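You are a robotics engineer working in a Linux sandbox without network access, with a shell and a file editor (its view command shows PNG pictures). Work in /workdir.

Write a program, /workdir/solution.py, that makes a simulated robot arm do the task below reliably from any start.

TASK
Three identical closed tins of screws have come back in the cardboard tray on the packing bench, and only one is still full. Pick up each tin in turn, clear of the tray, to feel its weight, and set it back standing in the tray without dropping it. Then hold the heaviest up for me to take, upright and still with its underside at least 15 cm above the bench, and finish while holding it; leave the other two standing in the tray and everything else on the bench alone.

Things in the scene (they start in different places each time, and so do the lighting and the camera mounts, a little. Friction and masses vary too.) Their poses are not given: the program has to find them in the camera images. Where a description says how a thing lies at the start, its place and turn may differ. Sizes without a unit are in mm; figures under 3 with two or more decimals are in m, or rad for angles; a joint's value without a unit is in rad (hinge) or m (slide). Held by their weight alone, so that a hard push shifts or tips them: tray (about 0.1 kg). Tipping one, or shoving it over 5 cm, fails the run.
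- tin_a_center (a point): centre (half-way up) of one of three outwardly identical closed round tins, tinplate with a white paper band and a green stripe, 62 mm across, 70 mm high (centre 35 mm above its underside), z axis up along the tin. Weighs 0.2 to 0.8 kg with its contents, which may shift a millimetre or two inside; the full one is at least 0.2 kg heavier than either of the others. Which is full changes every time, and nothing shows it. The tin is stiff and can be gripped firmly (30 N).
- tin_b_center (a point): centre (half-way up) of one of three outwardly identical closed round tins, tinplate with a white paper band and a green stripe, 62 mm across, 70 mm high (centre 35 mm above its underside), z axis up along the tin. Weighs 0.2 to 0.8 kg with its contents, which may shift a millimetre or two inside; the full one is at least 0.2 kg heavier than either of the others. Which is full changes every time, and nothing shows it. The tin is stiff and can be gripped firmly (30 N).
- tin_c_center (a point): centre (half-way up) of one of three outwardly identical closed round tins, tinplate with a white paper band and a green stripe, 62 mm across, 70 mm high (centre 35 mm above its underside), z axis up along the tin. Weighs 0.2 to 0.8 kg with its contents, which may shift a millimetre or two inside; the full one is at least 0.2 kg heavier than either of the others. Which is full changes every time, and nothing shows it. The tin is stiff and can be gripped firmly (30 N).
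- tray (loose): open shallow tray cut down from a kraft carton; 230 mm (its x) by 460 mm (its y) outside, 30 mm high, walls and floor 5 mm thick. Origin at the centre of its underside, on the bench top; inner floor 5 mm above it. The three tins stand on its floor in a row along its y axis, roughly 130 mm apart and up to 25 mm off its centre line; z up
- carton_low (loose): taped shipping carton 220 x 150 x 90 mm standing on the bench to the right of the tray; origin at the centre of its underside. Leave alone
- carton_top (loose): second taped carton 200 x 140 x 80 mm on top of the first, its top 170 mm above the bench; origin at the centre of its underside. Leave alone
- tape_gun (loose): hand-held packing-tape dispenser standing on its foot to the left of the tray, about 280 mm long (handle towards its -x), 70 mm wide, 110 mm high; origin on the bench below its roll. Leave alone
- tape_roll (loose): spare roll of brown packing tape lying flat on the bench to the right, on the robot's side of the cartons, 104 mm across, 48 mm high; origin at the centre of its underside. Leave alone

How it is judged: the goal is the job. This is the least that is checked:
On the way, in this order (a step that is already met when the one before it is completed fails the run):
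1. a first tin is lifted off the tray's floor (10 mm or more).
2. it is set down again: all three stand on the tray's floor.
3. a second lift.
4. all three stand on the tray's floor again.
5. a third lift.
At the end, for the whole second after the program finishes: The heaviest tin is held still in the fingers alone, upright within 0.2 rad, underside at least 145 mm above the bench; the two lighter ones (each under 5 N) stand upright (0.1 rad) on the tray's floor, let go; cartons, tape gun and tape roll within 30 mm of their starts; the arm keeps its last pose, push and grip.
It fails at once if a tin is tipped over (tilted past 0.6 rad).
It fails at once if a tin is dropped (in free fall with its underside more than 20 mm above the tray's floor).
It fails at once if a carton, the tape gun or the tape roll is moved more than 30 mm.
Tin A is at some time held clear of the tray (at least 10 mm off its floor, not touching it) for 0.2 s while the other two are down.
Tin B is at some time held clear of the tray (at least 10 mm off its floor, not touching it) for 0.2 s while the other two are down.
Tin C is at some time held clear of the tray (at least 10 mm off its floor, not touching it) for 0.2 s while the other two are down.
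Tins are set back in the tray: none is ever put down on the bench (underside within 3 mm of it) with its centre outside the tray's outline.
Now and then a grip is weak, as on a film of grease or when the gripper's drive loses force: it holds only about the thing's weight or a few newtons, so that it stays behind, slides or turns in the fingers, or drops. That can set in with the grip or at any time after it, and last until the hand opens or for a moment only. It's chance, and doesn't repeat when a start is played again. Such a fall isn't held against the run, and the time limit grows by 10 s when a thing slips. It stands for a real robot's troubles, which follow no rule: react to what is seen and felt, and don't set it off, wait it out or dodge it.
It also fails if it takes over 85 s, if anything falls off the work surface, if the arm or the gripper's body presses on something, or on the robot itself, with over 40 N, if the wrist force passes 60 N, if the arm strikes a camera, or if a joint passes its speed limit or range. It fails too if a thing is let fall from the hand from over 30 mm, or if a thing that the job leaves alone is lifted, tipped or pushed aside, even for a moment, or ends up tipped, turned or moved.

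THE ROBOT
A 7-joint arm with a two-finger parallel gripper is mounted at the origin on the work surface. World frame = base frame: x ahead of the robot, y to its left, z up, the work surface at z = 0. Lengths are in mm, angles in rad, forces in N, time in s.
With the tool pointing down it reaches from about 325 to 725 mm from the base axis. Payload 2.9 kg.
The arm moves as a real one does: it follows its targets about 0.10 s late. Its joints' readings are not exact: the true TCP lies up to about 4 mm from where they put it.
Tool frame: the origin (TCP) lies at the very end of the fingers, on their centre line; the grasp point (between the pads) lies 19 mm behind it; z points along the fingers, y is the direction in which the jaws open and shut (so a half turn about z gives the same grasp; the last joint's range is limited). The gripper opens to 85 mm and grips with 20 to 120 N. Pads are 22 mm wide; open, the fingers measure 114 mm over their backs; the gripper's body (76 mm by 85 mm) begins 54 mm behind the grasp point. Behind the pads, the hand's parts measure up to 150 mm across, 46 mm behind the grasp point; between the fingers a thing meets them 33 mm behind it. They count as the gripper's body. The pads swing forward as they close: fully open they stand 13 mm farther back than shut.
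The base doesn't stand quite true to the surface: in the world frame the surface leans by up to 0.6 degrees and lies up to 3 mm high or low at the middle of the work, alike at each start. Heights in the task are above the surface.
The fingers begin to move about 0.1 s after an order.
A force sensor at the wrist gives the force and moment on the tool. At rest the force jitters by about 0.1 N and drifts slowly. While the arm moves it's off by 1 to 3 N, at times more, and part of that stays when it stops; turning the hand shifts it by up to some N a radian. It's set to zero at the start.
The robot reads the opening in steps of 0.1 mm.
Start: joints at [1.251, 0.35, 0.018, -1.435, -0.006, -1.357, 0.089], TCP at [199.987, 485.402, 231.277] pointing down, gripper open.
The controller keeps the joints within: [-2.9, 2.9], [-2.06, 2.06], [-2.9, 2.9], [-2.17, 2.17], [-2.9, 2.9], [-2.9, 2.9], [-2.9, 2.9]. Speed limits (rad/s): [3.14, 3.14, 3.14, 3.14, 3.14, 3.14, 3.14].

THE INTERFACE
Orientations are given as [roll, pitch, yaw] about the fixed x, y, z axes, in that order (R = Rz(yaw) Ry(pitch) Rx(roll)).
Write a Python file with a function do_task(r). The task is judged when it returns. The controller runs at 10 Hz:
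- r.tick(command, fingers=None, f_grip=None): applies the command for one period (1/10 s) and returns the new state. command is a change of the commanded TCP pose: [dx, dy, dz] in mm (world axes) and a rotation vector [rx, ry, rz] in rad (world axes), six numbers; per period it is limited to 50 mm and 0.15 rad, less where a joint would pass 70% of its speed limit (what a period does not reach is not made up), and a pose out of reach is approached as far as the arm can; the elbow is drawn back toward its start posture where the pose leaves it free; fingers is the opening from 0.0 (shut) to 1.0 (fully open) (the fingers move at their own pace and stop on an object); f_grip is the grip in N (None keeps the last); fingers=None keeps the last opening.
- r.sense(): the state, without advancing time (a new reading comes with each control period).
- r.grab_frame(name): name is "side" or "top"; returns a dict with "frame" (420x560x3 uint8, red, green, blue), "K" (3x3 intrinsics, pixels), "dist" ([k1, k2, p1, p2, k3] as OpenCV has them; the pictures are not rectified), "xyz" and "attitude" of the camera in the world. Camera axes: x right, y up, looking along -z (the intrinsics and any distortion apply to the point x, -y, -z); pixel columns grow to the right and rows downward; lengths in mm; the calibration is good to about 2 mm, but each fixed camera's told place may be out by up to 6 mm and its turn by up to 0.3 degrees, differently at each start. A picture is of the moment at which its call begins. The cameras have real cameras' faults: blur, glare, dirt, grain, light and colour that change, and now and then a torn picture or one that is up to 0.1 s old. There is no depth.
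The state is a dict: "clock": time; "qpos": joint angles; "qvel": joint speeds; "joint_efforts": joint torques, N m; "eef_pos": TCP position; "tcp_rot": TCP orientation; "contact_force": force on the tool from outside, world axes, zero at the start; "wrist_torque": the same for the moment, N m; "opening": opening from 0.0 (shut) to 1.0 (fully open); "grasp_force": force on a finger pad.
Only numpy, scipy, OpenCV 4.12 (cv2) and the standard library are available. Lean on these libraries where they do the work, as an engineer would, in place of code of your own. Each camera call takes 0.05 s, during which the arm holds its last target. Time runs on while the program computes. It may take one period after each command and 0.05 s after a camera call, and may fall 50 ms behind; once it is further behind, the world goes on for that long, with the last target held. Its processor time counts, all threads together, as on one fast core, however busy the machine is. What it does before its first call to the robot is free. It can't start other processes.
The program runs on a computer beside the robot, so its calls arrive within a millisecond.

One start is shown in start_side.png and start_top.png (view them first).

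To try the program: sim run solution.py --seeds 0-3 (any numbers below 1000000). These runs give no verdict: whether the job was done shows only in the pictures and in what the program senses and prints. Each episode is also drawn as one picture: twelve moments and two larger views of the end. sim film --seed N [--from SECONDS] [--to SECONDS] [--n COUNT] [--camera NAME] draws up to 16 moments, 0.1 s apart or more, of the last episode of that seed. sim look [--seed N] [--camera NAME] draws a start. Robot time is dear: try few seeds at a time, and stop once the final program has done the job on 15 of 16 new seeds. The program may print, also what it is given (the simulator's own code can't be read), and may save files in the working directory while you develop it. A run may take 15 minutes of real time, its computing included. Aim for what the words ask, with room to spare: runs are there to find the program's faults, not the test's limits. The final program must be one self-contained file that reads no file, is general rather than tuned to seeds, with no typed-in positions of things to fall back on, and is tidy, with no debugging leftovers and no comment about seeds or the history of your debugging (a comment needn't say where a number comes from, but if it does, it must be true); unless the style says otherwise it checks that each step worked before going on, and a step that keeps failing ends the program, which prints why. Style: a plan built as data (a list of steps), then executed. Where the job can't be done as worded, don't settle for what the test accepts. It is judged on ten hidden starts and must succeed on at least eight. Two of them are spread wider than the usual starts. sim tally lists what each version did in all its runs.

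View /workdir/start_side.png

View /workdir/start_top.png

```bash
cd /workdir; ls -la; sim --help; sim run --help; sim look --help; sim film --help; python3 -V; nproc
```

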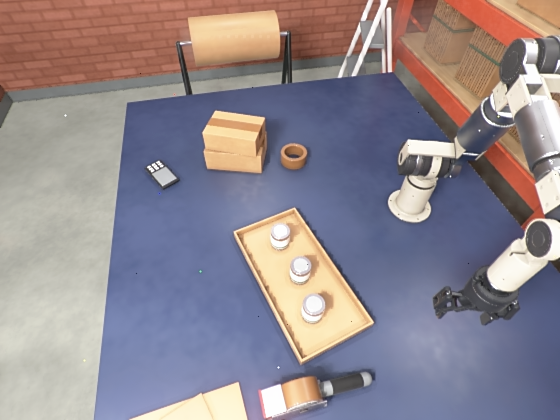

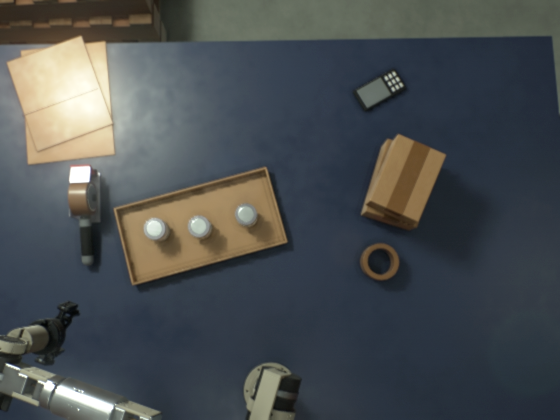

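```text
total 500
drwxr-xr-x  3 agent agent   4096 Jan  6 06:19 .
drwxr-xr-x 23 root  root    4096 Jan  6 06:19 ..
drwxr-xr-x  2 agent agent   4096 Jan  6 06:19 pics
-rw-r--r--  1 agent agent 263425 Jan  1  1970 start_side.png
-rw-r--r--  1 agent agent 232326 Jan  1  1970 start_top.png
usage: sim [-h] {run,look,film,tally} ...

positional arguments:
  {run,look,film,tally}

options:
  -h, --help            show this help message and exit
usage: sim run [-h] [--seeds SEEDS] [--film] program

positional arguments:
  program

options:
  -h, --help     show this help message and exit
  --seeds SEEDS
  --film
usage: sim look [-h] [--seed SEED] [--camera CAMERA]

options:
  -h, --help       show this help message and exit
  --seed SEED
  --camera CAMERA
usage: sim film [-h] [--seed SEED] [--from START] [--to STOP] [--n N]
                [--camera CAMERA]

options:
  -h, --help       show this help message and exit
  --seed SEED
  --from START
  --to STOP
  --n N
  --camera CAMERA
Python 3.13.15
4
```

```bash
cd /workdir; for s in 0 1 2 3 4 5 6 7; do sim look --seed $s --camera top;  sim look --seed $s --camera side; done; ls pics; sim tally
```

```text
picture: /workdir/pics/look_1.png
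picture: /workdir/pics/look_2.png
picture: /workdir/pics/look_3.png
picture: /workdir/pics/look_4.png
picture: /workdir/pics/look_5.png
picture: /workdir/pics/look_6.png
picture: /workdir/pics/look_7.png
picture: /workdir/pics/look_8.png
picture: /workdir/pics/look_9.png
picture: /workdir/pics/look_10.png
picture: /workdir/pics/look_11.png
picture: /workdir/pics/look_12.png
picture: /workdir/pics/look_13.png
picture: /workdir/pics/look_14.png
picture: /workdir/pics/look_15.png
picture: /workdir/pics/look_16.png
look_1.png
look_10.png
look_11.png
look_12.png
look_13.png
look_14.png
look_15.png
look_16.png
look_2.png
look_3.png
look_4.png
look_5.png
look_6.png
look_7.png
look_8.png
look_9.png
no runs yet
```

```bash
cd /workdir; python3 -c "
import cv2,numpy as np
for o,n in((1,'top'),(2,'side')):
    im=[cv2.imread(f'pics/look_{o+2*i}.png') for i in range(8)]
    print(im[0].shape)
    im.append(cv2.imread(f'start_{n}.png'))
    cv2.imwrite(f'm_{n}.png',np.vstack([np.hstack(im[3*i:3*i+3]) for i in range(3)]))
"
```

View /workdir/m_top.png

View /workdir/m_side.png

```text
(420, 560, 3)
(420, 560, 3)
```

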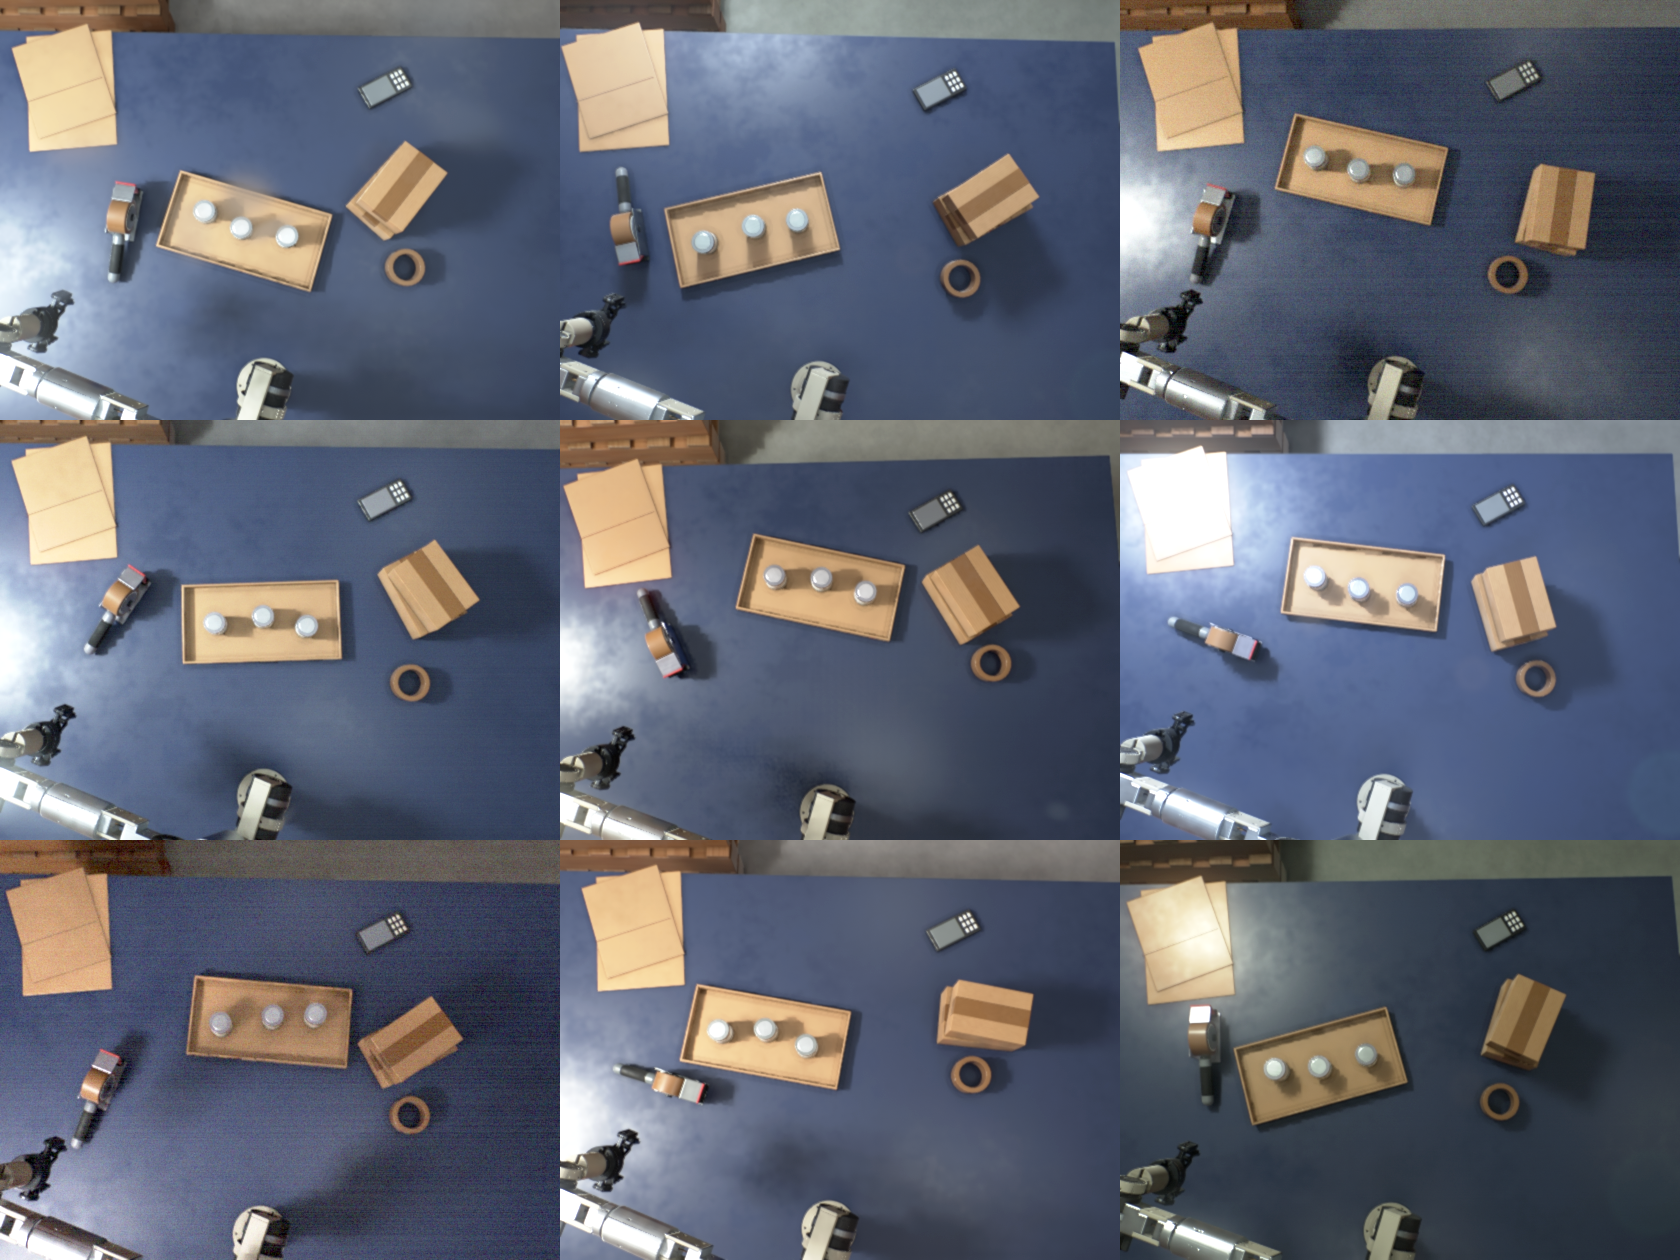

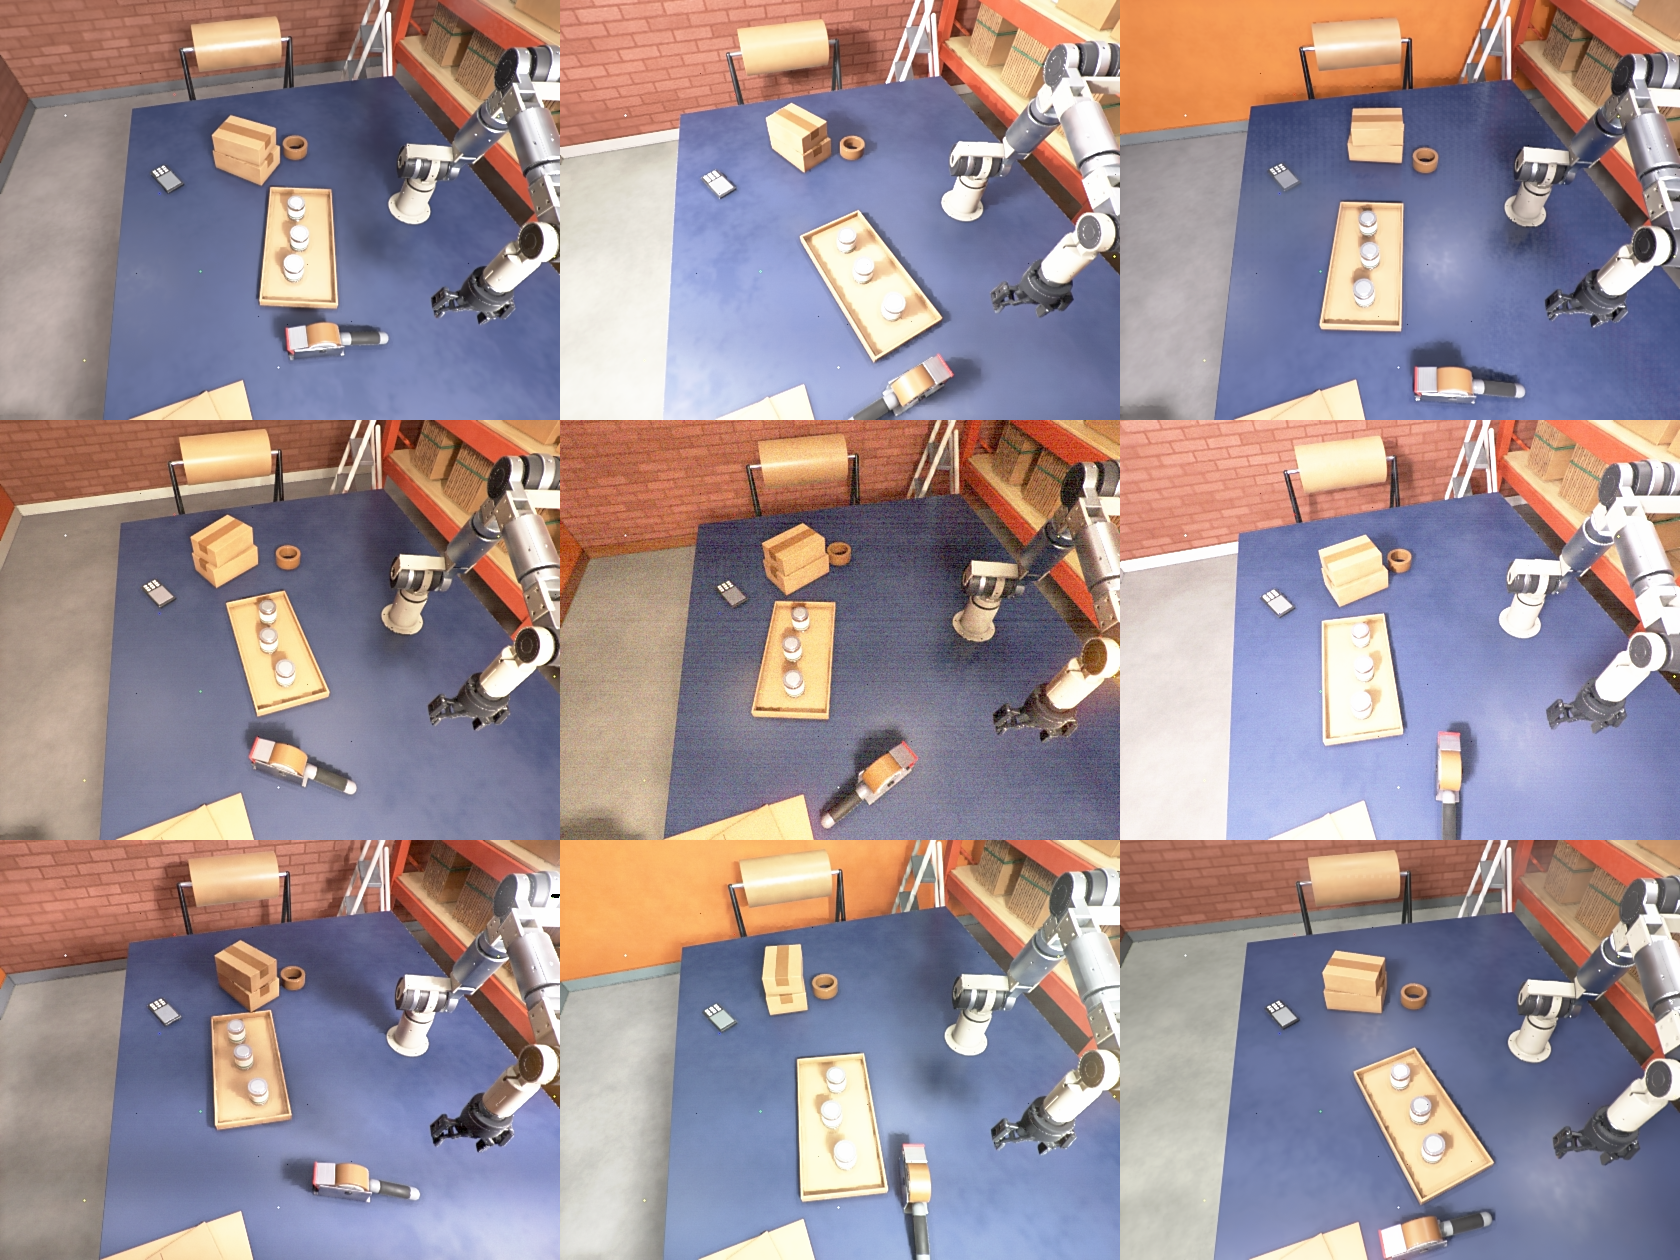

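```bash
cd /workdir; mkdir -p data; cat > cap.py <<'E'
import pickle,time,os
def do_task(r):
    d={'top':[],'side':[],'s':r.sense()}
    for i in range(4):
        for n in('top','side'): d[n].append(r.grab_frame(n))
    k=len(os.listdir('data'))
    pickle.dump(d,open(f'data/c_{time.time_ns()}.pkl','wb'))
    print(d['s'])
    for n in('top','side'): print({k:v for k,v in d[n][0].items() if k!='frame'})
E
sim run cap.py --seeds 0-5; ls data; sim tally
```

```text
seed 0: ran (1.7 s)
  peaks (forces smoothed over 0.04 s; joint_speed as a share of its limit): {'wrist_N': 0.33, 'joint_speed': 0.0}
  printed:
    {'clock': 0.0, 'qpos': array([ 1.25513353,  0.35468434,  0.02238538, -1.43477171, -0.00649156,
           -1.35795087,  0.09088795]), 'qvel': array([ 0.0009712 , -0.00042982, -0.00093947,  0.00142124, -0.002523  ,
            0.00227975,  0.00026746]), 'joint_efforts': array([-2.63561304e-01, -2.33846355e+01, -1.24897186e+00,  1.72687417e+01,
           -2.06023731e+00,  2.75497842e-02,  2.24143519e-02]), 'eef_pos': array([196.00320282, 487.07606903, 228.45781277]), 'tcp_rot': array([-3.14068151,  0.00583291,  1.18667758]), 'contact_force': array([0., 0., 0.]), 'wrist_torque': array([-0.00307815, -0.00199106, -0.00463003]), 'grasp_force': 0.0, 'opening': 1.0000585480093676}
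    {'K': array([[535.26666667,   0.        , 276.61833333],
           [  0.        , 535.02166667, 212.91833333],
           [  0.        ,   0.        ,   1.        ]]), 'dist': array([0., 0., 0., 0., 0.]), 'xyz': array([ 312.98916596,  -27.94459201, 1570.07742212]), 'attitude': array([ 0.11356154, -0.0022428 , -1.55974787])}
    {'K': array([[342.4925 ,   0.     , 279.115  ],
           [  0.     , 342.09875, 208.65125],
           [  0.     ,   0.     ,   1.     ]]), 'dist': array([-0.05472,  0.0615 ,  0.0004 ,  0.00075, -0.02051]), 'xyz': array([651.80366314, 689.7109164 , 971.53041221]), 'attitude': array([ 0.69272943, -0.00768352,  2.92458657])}
seed 1: ran (1.7 s)
  peaks (forces smoothed over 0.04 s; joint_speed as a share of its limit): {'wrist_N': 0.33, 'joint_speed': 0.0}
  printed:
    {'clock': 0.0, 'qpos': array([ 1.2551349 ,  0.3546856 ,  0.02238347, -1.43477308, -0.00649118,
           -1.35794724,  0.09088524]), 'qvel': array([ 0.00120226,  0.00015699,  0.00207513,  0.00278817, -0.00232466,
            0.00108038,  0.00072014]), 'joint_efforts': array([-2.60292576e-01, -2.33603131e+01, -1.23727917e+00,  1.72976948e+01,
           -2.03857120e+00,  3.68913042e-02,  2.20335280e-02]), 'eef_pos': array([196.00342419, 487.07647532, 228.45668405]), 'tcp_rot': array([-3.14068166,  0.0058319 ,  1.18667978]), 'contact_force': array([0., 0., 0.]), 'wrist_torque': array([ 0.00456896, -0.01045356,  0.00309279]), 'grasp_force': 0.0, 'opening': 1.0000585480093676}
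    {'K': array([[535.26666667,   0.        , 276.61833333],
           [  0.        , 535.02166667, 212.91833333],
           [  0.        ,   0.        ,   1.        ]]), 'dist': array([0., 0., 0., 0., 0.]), 'xyz': array([ 312.17105254,   -7.30385847, 1551.9321262 ]), 'attitude': array([ 0.11697809, -0.02106567, -1.55635579])}
    {'K': array([[342.4925 ,   0.     , 279.115  ],
           [  0.     , 342.09875, 208.65125],
           [  0.     ,   0.     ,   1.     ]]), 'dist': array([-0.05472,  0.0615 ,  0.0004 ,  0.00075, -0.02051]), 'xyz': array([668.24014237, 687.13746948, 967.19662764]), 'attitude': array([ 0.7033895 , -0.00771391,  2.87912412])}
seed 2: ran (1.7 s)
  peaks (forces smoothed over 0.04 s; joint_speed as a share of its limit): {'wrist_N': 0.33, 'joint_speed': 0.0}
  printed:
    {'clock': 0.0, 'qpos': array([ 1.25513675,  0.35468564,  0.02238435, -1.43477184, -0.00649267,
           -1.35794614,  0.09088616]), 'qvel': array([ 0.00353626,  0.00078742,  0.00131604,  0.00026931, -0.00251972,
            0.00027415,  0.00023172]), 'joint_efforts': array([-2.64000090e-01, -2.33826383e+01, -1.27363098e+00,  1.72684764e+01,
           -2.05357392e+00,  2.92005134e-02, -3.89420968e-03]), 'eef_pos': array([196.00282626, 487.0777322 , 228.45716586]), 'tcp_rot': array([-3.1406826 ,  0.00582951,  1.18668185]), 'contact_force': array([0., 0., 0.]), 'wrist_torque': array([ 0.00115068,  0.00600315, -0.00326954]), 'grasp_force': 0.0, 'opening': 1.0000585480093676}
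    {'K': array([[535.26666667,   0.        , 276.61833333],
           [  0.        , 535.02166667, 212.91833333],
           [  0.        ,   0.        ,   1.        ]]), 'dist': array([0., 0., 0., 0., 0.]), 'xyz': array([ 310.00258145,  -35.96003453, 1553.25526346]), 'attitude': array([ 0.11245503,  0.02180844, -1.5686681 ])}
    {'K': array([[342.4925 ,   0.     , 279.115  ],
           [  0.     , 342.09875, 208.65125],
           [  0.     ,   0.     ,   1.     ]]), 'dist': array([-0.05472,  0.0615 ,  0.0004 ,  0.00075, -0.02051]), 'xyz': array([653.31952143, 698.06343546, 975.44440775]), 'attitude': array([ 0.6950839 , -0.01949533,  2.93142381])}
seed 3: ran (1.7 s)
  peaks (forces smoothed over 0.04 s; joint_speed as a share of its limit): {'wrist_N': 0.33, 'joint_speed': 0.0}
  printed:
    {'clock': 0.0, 'qpos': array([ 1.25513542,  0.3546854 ,  0.02238298, -1.434772  , -0.00648933,
           -1.35794796,  0.09088659]), 'qvel': array([ 2.71147878e-03,  1.09926857e-03,  5.73069323e-05,  6.37204501e-04,
           -3.28523391e-03, -1.08039526e-03,  2.56620569e-05]), 'joint_efforts': array([ -0.23930648, -23.37225178,  -1.2609325 ,  17.24626387,
            -2.05420626,   0.04331787,   0.02710972]), 'eef_pos': array([196.00290197, 487.07679358, 228.45711786]), 'tcp_rot': array([-3.14068  ,  0.0058315,  1.1866781]), 'contact_force': array([0., 0., 0.]), 'wrist_torque': array([-0.00304084, -0.00422731, -0.0064643 ]), 'grasp_force': 0.0, 'opening': 1.0000585480093676}
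    {'K': array([[535.26666667,   0.        , 276.61833333],
           [  0.        , 535.02166667, 212.91833333],
           [  0.        ,   0.        ,   1.        ]]), 'dist': array([0., 0., 0., 0., 0.]), 'xyz': array([ 339.22890542,  -39.4115019 , 1585.88713352]), 'attitude': array([ 8.22440799e-02,  6.09791884e-04, -1.55591523e+00])}
    {'K': array([[342.4925 ,   0.     , 279.115  ],
           [  0.     , 342.09875, 208.65125],
           [  0.     ,   0.     ,   1.     ]]), 'dist': array([-0.05472,  0.0615 ,  0.0004 ,  0.00075, -0.02051]), 'xyz': array([669.14922427, 700.20425669, 964.13579933]), 'attitude': array([ 0.6864852 , -0.01511441,  2.89175694])}
seed 4: ran (1.7 s)
  peaks (forces smoothed over 0.04 s; joint_speed as a share of its limit): {'wrist_N': 0.33, 'joint_speed': 0.0}
  printed:
    {'clock': 0.0, 'qpos': array([ 1.25513523,  0.35468565,  0.02238396, -1.4347709 , -0.00649089,
           -1.35794806,  0.09088361]), 'qvel': array([ 2.09443673e-03, -4.77091281e-04, -3.56273941e-04,  1.79389088e-03,
           -2.67922509e-03, -4.35505743e-04,  2.15652486e-05]), 'joint_efforts': array([-2.55271561e-01, -2.34023226e+01, -1.26982071e+00,  1.72729369e+01,
           -2.06527084e+00,  6.12205073e-02, -9.78631709e-03]), 'eef_pos': array([196.00314881, 487.07726081, 228.45743992]), 'tcp_rot': array([-3.14068109,  0.00583064,  1.18668213]), 'contact_force': array([0., 0., 0.]), 'wrist_torque': array([ 0.0120069 , -0.00862386,  0.01289404]), 'grasp_force': 0.0, 'opening': 1.0000585480093676}
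    {'K': array([[535.26666667,   0.        , 276.61833333],
           [  0.        , 535.02166667, 212.91833333],
           [  0.        ,   0.        ,   1.        ]]), 'dist': array([0., 0., 0., 0., 0.]), 'xyz': array([ 329.09323766,  -36.43321669, 1575.60926412]), 'attitude': array([ 1.13287353e-01,  1.51071580e-03, -1.59801150e+00])}
    {'K': array([[342.4925 ,   0.     , 279.115  ],
           [  0.     , 342.09875, 208.65125],
           [  0.     ,   0.     ,   1.     ]]), 'dist': array([-0.05472,  0.0615 ,  0.0004 ,  0.00075, -0.02051]), 'xyz': array([644.75977296, 698.61603613, 965.50926714]), 'attitude': array([ 6.90110138e-01, -1.08470447e-03,  2.94509817e+00])}
seed 5: ran (1.7 s)
  peaks (forces smoothed over 0.04 s; joint_speed as a share of its limit): {'wrist_N': 0.33, 'joint_speed': 0.0}
  printed:
    {'clock': 0.0, 'qpos': array([ 1.25513552,  0.3546842 ,  0.02238361, -1.43477409, -0.00649063,
           -1.35794978,  0.0908832 ]), 'qvel': array([ 0.00177628, -0.00117605,  0.00084962,  0.00139661, -0.00258875,
           -0.00211184, -0.00089454]), 'joint_efforts': array([-2.45126733e-01, -2.34082301e+01, -1.24752881e+00,  1.72350684e+01,
           -2.06965988e+00,  2.31600755e-02,  3.23399709e-02]), 'eef_pos': array([196.00255167, 487.0755296 , 228.45700919]), 'tcp_rot': array([-3.1406813 ,  0.00583409,  1.18668247]), 'contact_force': array([0., 0., 0.]), 'wrist_torque': array([-0.00101472,  0.00271609,  0.00435392]), 'grasp_force': 0.0, 'opening': 1.0000585480093676}
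    {'K': array([[535.26666667,   0.        , 276.61833333],
           [  0.        , 535.02166667, 212.91833333],
           [  0.        ,   0.        ,   1.        ]]), 'dist': array([0., 0., 0., 0., 0.]), 'xyz': array([ 316.31888032,  -28.19003   , 1583.40331018]), 'attitude': array([ 0.10672279, -0.0064153 , -1.57764094])}
    {'K': array([[342.4925 ,   0.     , 279.115  ],
           [  0.     , 342.09875, 208.65125],
           [  0.     ,   0.     ,   1.     ]]), 'dist': array([-0.05472,  0.0615 ,  0.0004 ,  0.00075, -0.02051]), 'xyz': array([658.3659582 , 686.72795243, 985.58212308]), 'attitude': array([6.85032187e-01, 2.66520472e-03, 2.87483541e+00])}
6 run
c_1799216456177069412.pkl
c_1799216456220744466.pkl
c_1799216456358379769.pkl
c_1799216457038444465.pkl
c_1799216463124205776.pkl
c_1799216464847799731.pkl
version 1, cap.py: 6 runs, on seeds 0-5; peak wrist force 0 N, highest fall 0 mm, largest shift of a thing to be left alone 0 mm
The program as it stands hasn't run.
```

```bash
cd /workdir; cat > v1.py <<'E'
import cv2,numpy as np,pickle,glob
from scipy.spatial.transform import Rotation as Rot
def proj(f,P):
    R=Rot.from_euler('xyz',f['attitude']).as_matrix()@np.diag([1,-1,-1.])
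    p=(P.reshape(-1,3)-f['xyz'])@R
    return cv2.projectPoints(p,np.zeros(3),np.zeros(3),f['K'],f['dist'])[0].reshape(P.shape[:-1]+(2,))
rows=[]
for fn in sorted(glob.glob('data/c_*')):
    d=pickle.load(open(fn,'rb'));row=[]
    for n in('top','side'):
        im=np.median([f['frame'] for f in d[n]],0).astype(np.uint8)
        X,Y=np.meshgrid(np.arange(720,380,-1.),np.arange(330,-300,-1.),indexing='ij')
        uv=proj(d[n][0],np.dstack([X,Y,X*0+75])).astype(np.float32)
        row.append(cv2.remap(im,uv,None,cv2.INTER_CUBIC)[...,::-1])
    rows.append(np.hstack(row))
cv2.imwrite('m.png',np.vstack(rows[:3]));cv2.imwrite('m2.png',np.vstack(rows[3:]))
E
python3 v1.py
```

View /workdir/m.png

View /workdir/m2.png

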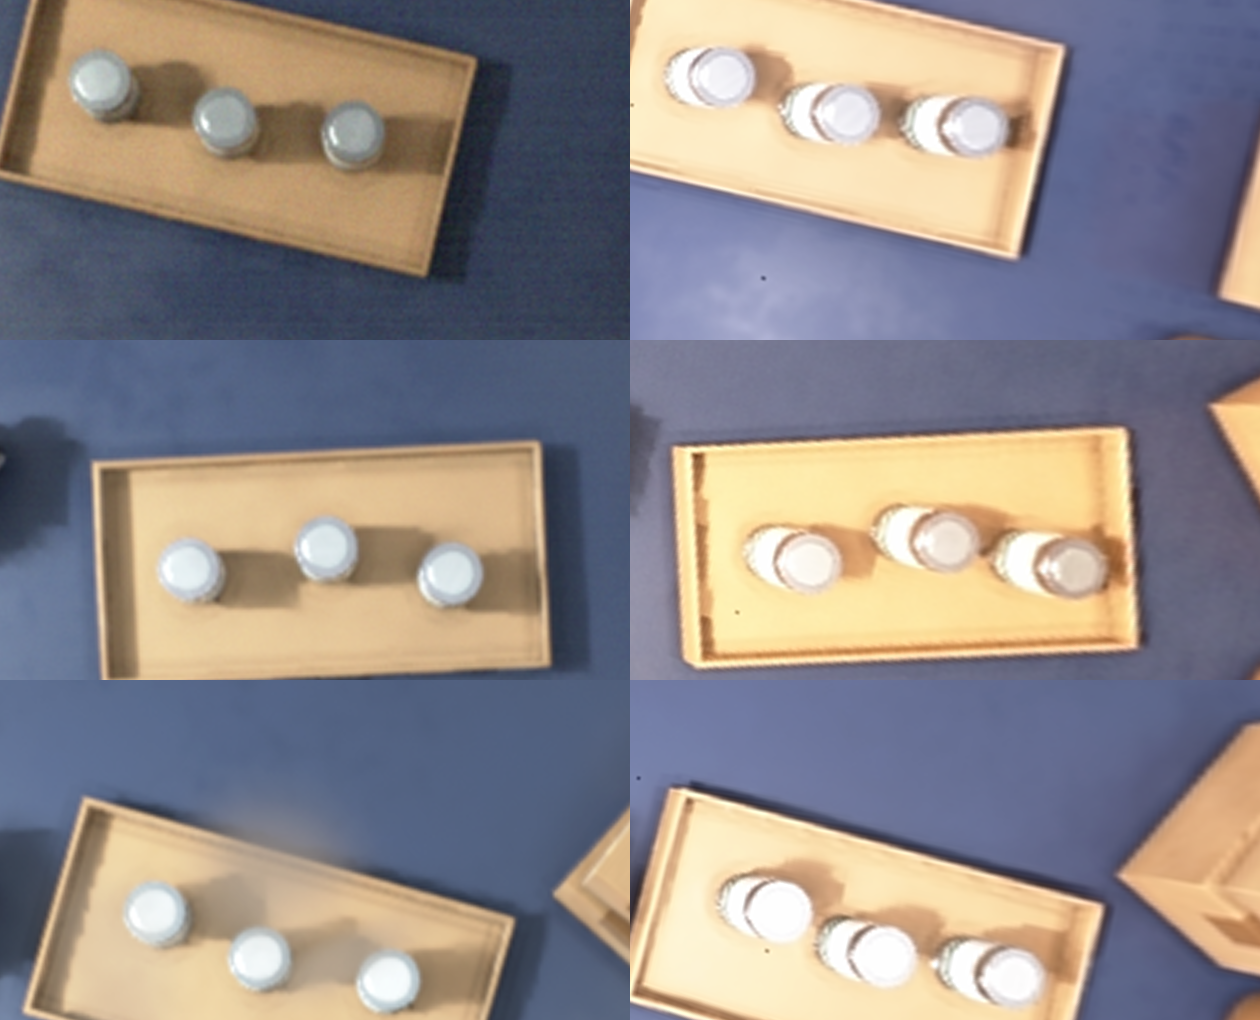

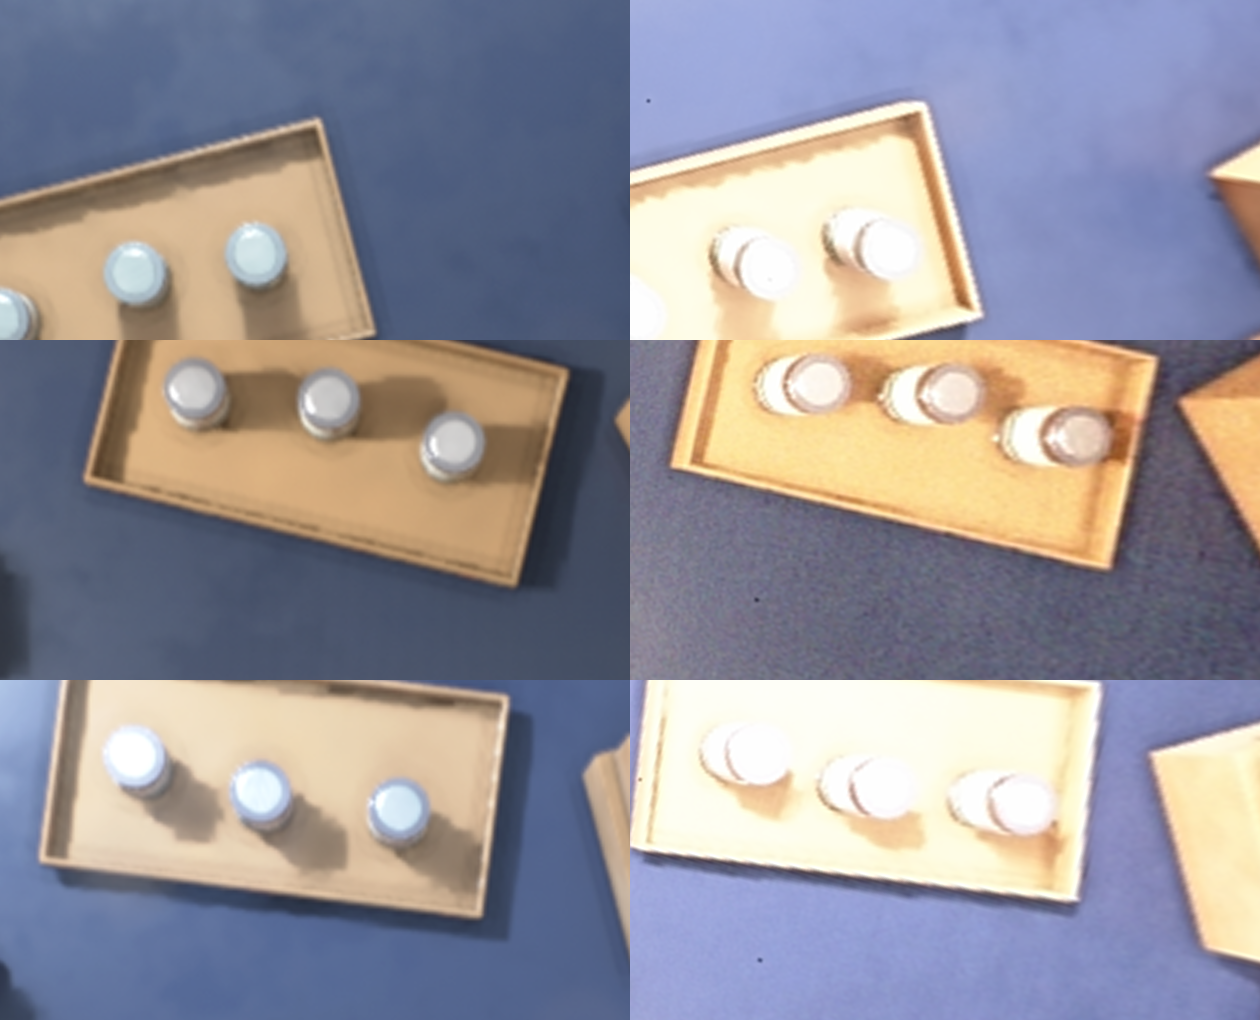

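```bash
cd /workdir; mkdir -p looks; time (for s in $(seq 100 159); do p=$(sim look --seed $s --camera top | awk '{print $2}'); mv $p looks/top_$s.png; done); sim tally
cat > vision.py <<'E'
import cv2
import numpy as np
from scipy.spatial.transform import Rotation

TIN_RADIUS, TIN_HEIGHT = 31.0, 70.0
TRAY_SIZE, TRAY_HEIGHT, FLOOR_Z = (230.0, 460.0), 30.0, 5.0
LID_Z = FLOOR_Z + TIN_HEIGHT
class Failure(Exception): pass

def unit(angle):
    return np.array([np.cos(angle), np.sin(angle)])

def grid(centre, half_x, half_y, step):
    """World xy of a raster, shape (rows along x, columns along y, 2)."""
    xs = np.arange(-half_x, half_x + step / 2, step)
    ys = np.arange(-half_y, half_y + step / 2, step)
    return np.dstack(np.meshgrid(xs, ys, indexing="ij")) + centre

def plan_view(shot, xy, z):
    """The picture resampled on the points xy of the level plane at height z."""
    axes = Rotation.from_euler("xyz", shot["attitude"]).as_matrix() * [1, -1, -1]
    points = np.dstack([xy, np.full(xy.shape[:2], z)]).reshape(-1, 3)
    pixels, _ = cv2.projectPoints((points - shot["xyz"]) @ axes, np.zeros(3), np.zeros(3), shot["K"], shot["dist"])
    return cv2.remap(shot["frame"], pixels.reshape(xy.shape).astype(np.float32), None, cv2.INTER_CUBIC, borderMode=cv2.BORDER_REPLICATE)

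def warmth(view):
    """Red against blue, whatever the brightness: high on cardboard, low on tinplate."""
    return (view[..., 0] - view[..., 2]) / (view[..., 0] + view[..., 2] + 20)

def contrast(image, inside, outside):
    """Mean under one mask less mean under another, around every pixel."""
    kernel = inside / inside.sum() - outside / outside.sum()
    return cv2.filter2D(image, -1, kernel.astype(np.float32), borderType=cv2.BORDER_REPLICATE)

def in_tray(offsets, yaw, grow):
    return ((np.abs(offsets @ unit(yaw)) < TRAY_SIZE[0] / 2 + grow) & (np.abs(offsets @ unit(yaw + np.pi / 2)) < TRAY_SIZE[1] / 2 + grow))

def find_tray(shot):
    step = 6.0
    xy = grid((550, 0), 420, 720, step)
    kraft = np.clip(warmth(plan_view(shot, xy, TRAY_HEIGHT)), -0.1, 0.1)
    offsets = grid((0, 0), 294, 294, step)
    fits = []
    for yaw in np.radians(np.arange(-90, 90, 3)):
        inside = in_tray(offsets, yaw, 0)
        score = contrast(kraft, inside, in_tray(offsets, yaw, 25) & ~inside)
        fits.append((score.max(), yaw, xy.reshape(-1, 2)[score.argmax()]))
    s, yaw, centre = max(fits, key=lambda fit: fit[0])
    return centre, yaw, s

def rim_score(view, step):
    """How much of a lid-sized circular edge surrounds each pixel."""
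    view = cv2.GaussianBlur(view, (0, 0), 1.0/step)
    gx = cv2.Sobel(view, cv2.CV_32F, 0, 1) / (8*step)
    gy = cv2.Sobel(view, cv2.CV_32F, 1, 0) / (8*step)
    xx, yy, xy = (gx * gx).sum(2), (gy * gy).sum(2), (gx * gy).sum(2)
    norm = xx + yy + 16
    offsets = grid((0, 0), 40, 40, step)
    ring = np.exp(-0.5 * ((np.linalg.norm(offsets, axis=2) - TIN_RADIUS+RS) / 1.5) ** 2)
    ring /= ring.sum()
    twice = 2 * np.arctan2(offsets[..., 1], offsets[..., 0])
    return (cv2.filter2D((xx - yy) / norm, -1, ring * np.cos(twice)) + cv2.filter2D(2 * xy / norm, -1, ring * np.sin(twice)))
RS=0.5
def find_lids(shot, centre, yaw):
    step=2.0
    xy = grid(centre, 280, 280, step)
    view = plan_view(shot, xy, LID_Z)
    radius = np.linalg.norm(grid((0, 0), 56, 56, step), axis=2)
    grey = contrast(warmth(view), (radius > 40) & (radius < 55), radius < 28)
    score = rim_score(view, step) + 2 * np.minimum(grey,0.2)
    score[~in_tray(xy - centre, yaw, -20)] = -1
    lids=[];sc=[]
    for _ in range(4):
        lids.append(xy.reshape(-1, 2)[score.argmax()]); sc.append((score.max(),grey.flat[score.argmax()]))
        score[np.linalg.norm(xy - lids[-1], axis=2) < 2 * TIN_RADIUS-4] = -1
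    return np.array(lids),np.array(sc)

def refine(shot, lids, reach):
    shifts = grid((0, 0), reach+40, reach+40, 1.0)
    score = sum(rim_score(plan_view(shot, shifts + lid, LID_Z), 1.0) for lid in lids)/len(lids)
    score[np.linalg.norm(shifts,axis=2)>reach]=-1
    return shifts.reshape(-1,2)[score.argmax()], score.max()
E
cat > v2.py <<'E'
from vision import *
import pickle,glob,time
np.set_printoptions(precision=2,suppress=True,linewidth=200)
rows=[]
for fn in sorted(glob.glob('data/c_*')):
    d=pickle.load(open(fn,'rb'))
    S={n:dict(d[n][0],frame=np.median([f['frame'] for f in d[n]],0).astype(np.float32)) for n in('top','side')}
    t=time.process_time()
    c,yaw,s=find_tray(S['top']); t1=time.process_time();l,sc=find_lids(S['top'],c,yaw)
    l=np.array([p+refine(S['top'],[p],4)[0] for p in l[:3]])
    print(c,round(yaw,2),round(s,3),sc.T.ravel(),refine(S['side'],l,25),t1-t,time.process_time()-t)
    print('    ',[refine(S['side'],[p],25) for p in l])
T=S['top']; T=dict(T,xyz=np.array([320,-25,1570.]),attitude=np.array([.105,0,-1.57]))
ims=[]
for fn in sorted(glob.glob('looks/top*')):
    T['frame']=cv2.imread(fn)[...,::-1].astype(np.float32)
    c,yaw,s=find_tray(T);l,sc=find_lids(T,c,yaw)
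    print(fn,c,round(yaw,2),round(s,3),sc.T.ravel(),np.linalg.norm(l[:3],axis=1).max().round())
    v=np.clip(plan_view(T,grid(c,200,280,3),75),0,255).astype(np.uint8)[...,::-1].copy()
    for p in l[:3]: cv2.circle(v,(int((p[1]-c[1]+280)/3),int((p[0]-c[0]+200)/3)),2,(0,0,255),-1)
    ims.append(v)
cv2.imwrite('m.png',np.vstack([np.hstack(ims[i:i+6]) for i in range(0,60,6)]))
E
python3 v2.py
```

View /workdir/m.png

```text
version 1, cap.py: 6 runs, on seeds 0-5; peak wrist force 0 N, highest fall 0 mm, largest shift of a thing to be left alone 0 mm
The program as it stands hasn't run.
[610. 102.] -0.21 0.161 [ 1.07  1.06  1.06  0.23  0.24  0.24  0.25 -0.07] (array([ 4., 12.]), np.float32(0.5708555)) 0.858339797 1.1665360550000001
     [(array([2., 6.]), np.float32(0.6572535)), (array([13., 15.]), np.float32(0.7551011)), (array([2., 6.]), np.float32(0.66205))]
[502.  12.] 0.05 0.166 [ 1.16  1.15  1.14  0.34  0.21  0.23  0.23 -0.05] (array([ 6., 15.]), np.float32(0.6748848)) 0.8276448680000001 1.128486606
     [(array([4., 8.]), np.float32(0.688273)), (array([ 7., 15.]), np.float32(0.6982304)), (array([ 6., 16.]), np.float32(0.7003015))]
[442.  66.] -0.26 0.156 [ 1.14  1.09  1.08  0.22  0.19  0.17  0.17 -0.02] (array([2., 3.]), np.float32(0.75593644)) 0.8240722050000002 1.1153072210000001
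     [(array([5., 3.]), np.float32(0.75440204)), (array([1., 3.]), np.float32(0.8060479)), (array([1., 3.]), np.float32(0.80338037))]
[442. 204.] 0.26 0.17 [ 1.25  1.23  1.16  0.28  0.24  0.23  0.24 -0.01] (array([ 4., -7.]), np.float32(0.52049106)) 0.8484989169999997 1.1659396659999999
     [(array([ 4., -6.]), np.float32(0.48017538)), (array([ 4., -7.]), np.float32(0.52417004)), (array([ 4., -7.]), np.float32(0.5595553))]
[646.   6.] -0.26 0.165 [ 1.14  1.13  1.08  0.26  0.23  0.24  0.24 -0.04] (array([12.,  9.]), np.float32(0.59143573)) 0.8344523190000004 1.1298782860000003
     [(array([13., 12.]), np.float32(0.7270844)), (array([12.,  8.]), np.float32(0.75135916)), (array([ 3., 11.]), np.float32(0.7009256))]
[628.  60.] -0.1 0.165 [ 1.11  1.08  0.95  0.39  0.21  0.17  0.11 -0.01] (array([2., 3.]), np.float32(0.47640625)) 0.8407668629999998 1.140202615999999
     [(array([3., 3.]), np.float32(0.5880964)), (array([2., 3.]), np.float32(0.4466421)), (array([2., 3.]), np.float32(0.40870184))]
looks/top_100.png [574.  90.] -0.26 0.145 [1.12 1.09 1.09 0.29 0.25 0.23 0.24 0.01] 639.0
looks/top_101.png [442.  36.] 0.0 0.167 [ 1.27  1.18  1.12  0.31  0.2   0.22  0.23 -0.07] 467.0
looks/top_102.png [514. 156.] -0.1 0.148 [ 1.24  1.22  1.18  0.39  0.21  0.18  0.22 -0.04] 615.0
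looks/top_103.png [ 484. -102.] 0.21 0.163 [ 1.18  1.17  1.12  0.3   0.22  0.23  0.22 -0.02] 574.0
looks/top_104.png [460.  66.] -0.26 0.155 [ 1.25  1.21  1.13  0.3   0.24  0.25  0.25 -0.07] 541.0
looks/top_105.png [580. 144.] 0.0 0.175 [ 1.14  1.11  1.11  0.32  0.16  0.19  0.2  -0.1 ] 621.0
looks/top_106.png [424. -78.] 0.0 0.16 [ 1.2   1.2   1.04  0.33  0.25  0.26  0.27 -0.06] 492.0
looks/top_107.png [484.  18.] 0.1 0.172 [1.18 1.17 1.16 0.23 0.24 0.25 0.24 0.01] 510.0
looks/top_108.png [664. -54.] -0.05 0.159 [ 1.15  1.13  1.13  0.32  0.23  0.23  0.22 -0.05] 670.0
looks/top_109.png [604.  18.] -0.05 0.16 [ 1.17  1.15  1.12  0.38  0.19  0.2   0.15 -0.06] 640.0
looks/top_110.png [640.  78.] 0.0 0.173 [ 1.14  1.12  1.12  0.34  0.21  0.22  0.2  -0.06] 661.0
looks/top_111.png [430.  36.] 0.1 0.158 [ 1.17  1.15  1.05  0.18  0.27  0.26  0.27 -0.07] 460.0
looks/top_112.png [562.  66.] -0.26 0.144 [ 1.07  1.04  1.    0.26  0.25  0.25  0.24 -0.01] 644.0
looks/top_113.png [ 508. -162.] 0.05 0.16 [ 1.17  1.16  1.15  0.2   0.23  0.23  0.23 -0.04] 577.0
looks/top_114.png [502.  24.] 0.1 0.165 [ 1.25  1.21  1.09  0.33  0.26  0.26  0.27 -0.01] 531.0
looks/top_115.png [604. 126.] 0.21 0.156 [ 1.07  0.99  0.95  0.25  0.21  0.2   0.21 -0.05] 628.0
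looks/top_116.png [550. 108.] 0.26 0.14 [ 0.97  0.84  0.7   0.43  0.13  0.06  0.07 -0.03] 594.0
looks/top_117.png [ 568. -102.] -0.05 0.16 [ 1.09  1.07  1.07  0.17  0.28  0.28  0.27 -0.  ] 605.0
looks/top_118.png [448. 252.] -0.16 0.132 [1.03 0.97 0.68 0.28 0.12 0.14 0.08 0.02] 614.0
looks/top_119.png [484. 132.] -0.21 0.163 [ 1.21  1.16  1.06  0.38  0.21  0.21  0.18 -0.08] 564.0
looks/top_120.png [ 544. -114.] 0.1 0.152 [ 1.12  1.12  1.11  0.29  0.24  0.23  0.24 -0.06] 605.0
looks/top_121.png [646. -24.] 0.05 0.152 [ 1.1   1.05  1.05  0.18  0.23  0.23  0.24 -0.02] 661.0
looks/top_122.png [634. -78.] -0.16 0.144 [ 1.1   1.05  0.94  0.22  0.23  0.24  0.18 -0.07] 656.0
looks/top_123.png [514. -72.] -0.16 0.149 [ 1.09  0.91  0.91  0.27  0.25  0.21  0.18 -0.05] 556.0
looks/top_124.png [424.   0.] 0.16 0.159 [ 1.3   1.25  1.18  0.48  0.21  0.23  0.23 -0.06] 463.0
looks/top_125.png [616.  54.] -0.21 0.13 [ 1.24  1.08  1.04  0.39  0.2   0.2   0.2  -0.  ] 661.0
looks/top_126.png [478. 150.] 0.26 0.159 [1.24 1.23 1.18 0.3  0.2  0.18 0.2  0.02] 507.0
looks/top_127.png [598. -12.] 0.26 0.161 [1.27 1.27 1.19 0.35 0.22 0.18 0.24 0.02] 638.0
looks/top_128.png [556. -12.] -0.05 0.171 [ 1.2   1.17  1.14  0.3   0.23  0.24  0.23 -0.03] 581.0
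looks/top_129.png [532. -90.] 0.21 0.161 [ 1.13  1.09  1.07  0.2   0.23  0.24  0.25 -0.05] 596.0
looks/top_130.png [ 586. -174.] -0.1 0.152 [ 1.15  1.14  1.09  0.22  0.23  0.22  0.23 -0.04] 665.0
looks/top_131.png [508.  48.] -0.16 0.171 [ 1.23  1.16  1.15  0.23  0.25  0.26  0.23 -0.06] 568.0
looks/top_132.png [526.  60.] 0.26 0.168 [1.26 1.21 1.14 0.31 0.21 0.18 0.23 0.  ] 573.0
looks/top_133.png [502.  48.] 0.05 0.157 [ 1.11  1.06  1.05  0.18  0.24  0.25  0.24 -0.06] 527.0
looks/top_134.png [538. -42.] 0.16 0.159 [ 1.05  0.98  0.97  0.22  0.23  0.25  0.24 -0.02] 565.0
looks/top_135.png [598.  90.] 0.26 0.164 [1.27 1.21 1.12 0.4  0.2  0.22 0.23 0.01] 626.0
looks/top_136.png [538. -42.] -0.05 0.157 [ 1.2   1.19  1.17  0.27  0.21  0.21  0.19 -0.08] 564.0
looks/top_137.png [ 544. -108.] 0.1 0.17 [ 1.22  1.13  1.08  0.43  0.22  0.24  0.24 -0.04] 601.0
looks/top_138.png [622.  84.] 0.21 0.159 [ 1.18  1.14  1.11  0.24  0.21  0.23  0.2  -0.01] 667.0
looks/top_139.png [622. 126.] -0.26 0.15 [ 1.15  1.09  1.08  0.31  0.21  0.22  0.22 -0.05] 687.0
looks/top_140.png [568.  18.] -0.16 0.17 [ 1.26  1.25  1.12  0.38  0.22  0.18  0.23 -0.07] 589.0
looks/top_141.png [586. 102.] -0.21 0.153 [ 1.17  1.16  1.14  0.25  0.2   0.22  0.22 -0.06] 635.0
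looks/top_142.png [502. -96.] 0.26 0.157 [ 1.15  1.14  1.12  0.32  0.26  0.26  0.26 -0.01] 586.0
looks/top_143.png [484.  36.] 0.1 0.16 [ 1.26  1.25  1.14  0.37  0.23  0.23  0.24 -0.04] 511.0
looks/top_144.png [514. -48.] -0.21 0.166 [ 1.13  1.09  1.07  0.28  0.21  0.25  0.24 -0.05] 529.0
looks/top_145.png [ 412. -114.] -0.16 0.15 [ 1.19  1.16  1.06  0.24  0.23  0.23  0.23 -0.03] 482.0
looks/top_146.png [556. -60.] -0.05 0.165 [ 1.2   1.17  1.14  0.21  0.23  0.23  0.22 -0.05] 590.0
looks/top_147.png [550. -18.] 0.0 0.168 [ 1.3   1.21  1.14  0.41  0.24  0.25  0.25 -0.04] 580.0
looks/top_148.png [520.  90.] 0.1 0.172 [ 1.22  1.11  1.05  0.26  0.24  0.26  0.27 -0.06] 579.0
looks/top_149.png [ 490. -144.] 0.16 0.172 [ 1.02  1.02  0.99  0.28  0.25  0.25  0.25 -0.02] 571.0
looks/top_150.png [490. 150.] -0.1 0.165 [ 1.17  1.12  1.08  0.39  0.19  0.19  0.18 -0.01] 595.0
looks/top_151.png [508. -54.] 0.1 0.171 [ 1.08  1.05  1.04  0.27  0.22  0.23  0.22 -0.02] 543.0
looks/top_152.png [610.  42.] 0.0 0.165 [ 1.19  1.18  1.16  0.4   0.26  0.26  0.26 -0.05] 646.0
looks/top_153.png [664.  72.] 0.16 0.157 [ 1.31  1.22  0.89  0.39  0.19  0.2   0.17 -0.02] 687.0
looks/top_154.png [520. -24.] -0.21 0.165 [1.2  1.17 1.17 0.32 0.23 0.23 0.21 0.  ] 565.0
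looks/top_155.png [586.  60.] 0.05 0.161 [ 1.32  1.21  1.08  0.29  0.21  0.23  0.25 -0.03] 584.0
looks/top_156.png [472.  12.] -0.26 0.159 [1.13 1.11 1.09 0.32 0.21 0.2  0.18 0.02] 515.0
looks/top_157.png [604. 114.] -0.16 0.161 [ 1.17  1.1   1.09  0.27  0.22  0.23  0.23 -0.03] 660.0
looks/top_158.png [598.  36.] 0.0 0.158 [1.06 1.03 1.03 0.42 0.18 0.15 0.2  0.02] 622.0
looks/top_159.png [622.   6.] -0.1 0.166 [ 1.16  1.13  1.09  0.31  0.24  0.24  0.24 -0.02] 635.0

real	3m21.798s
user	0m2.412s
sys	0m0.764s
```

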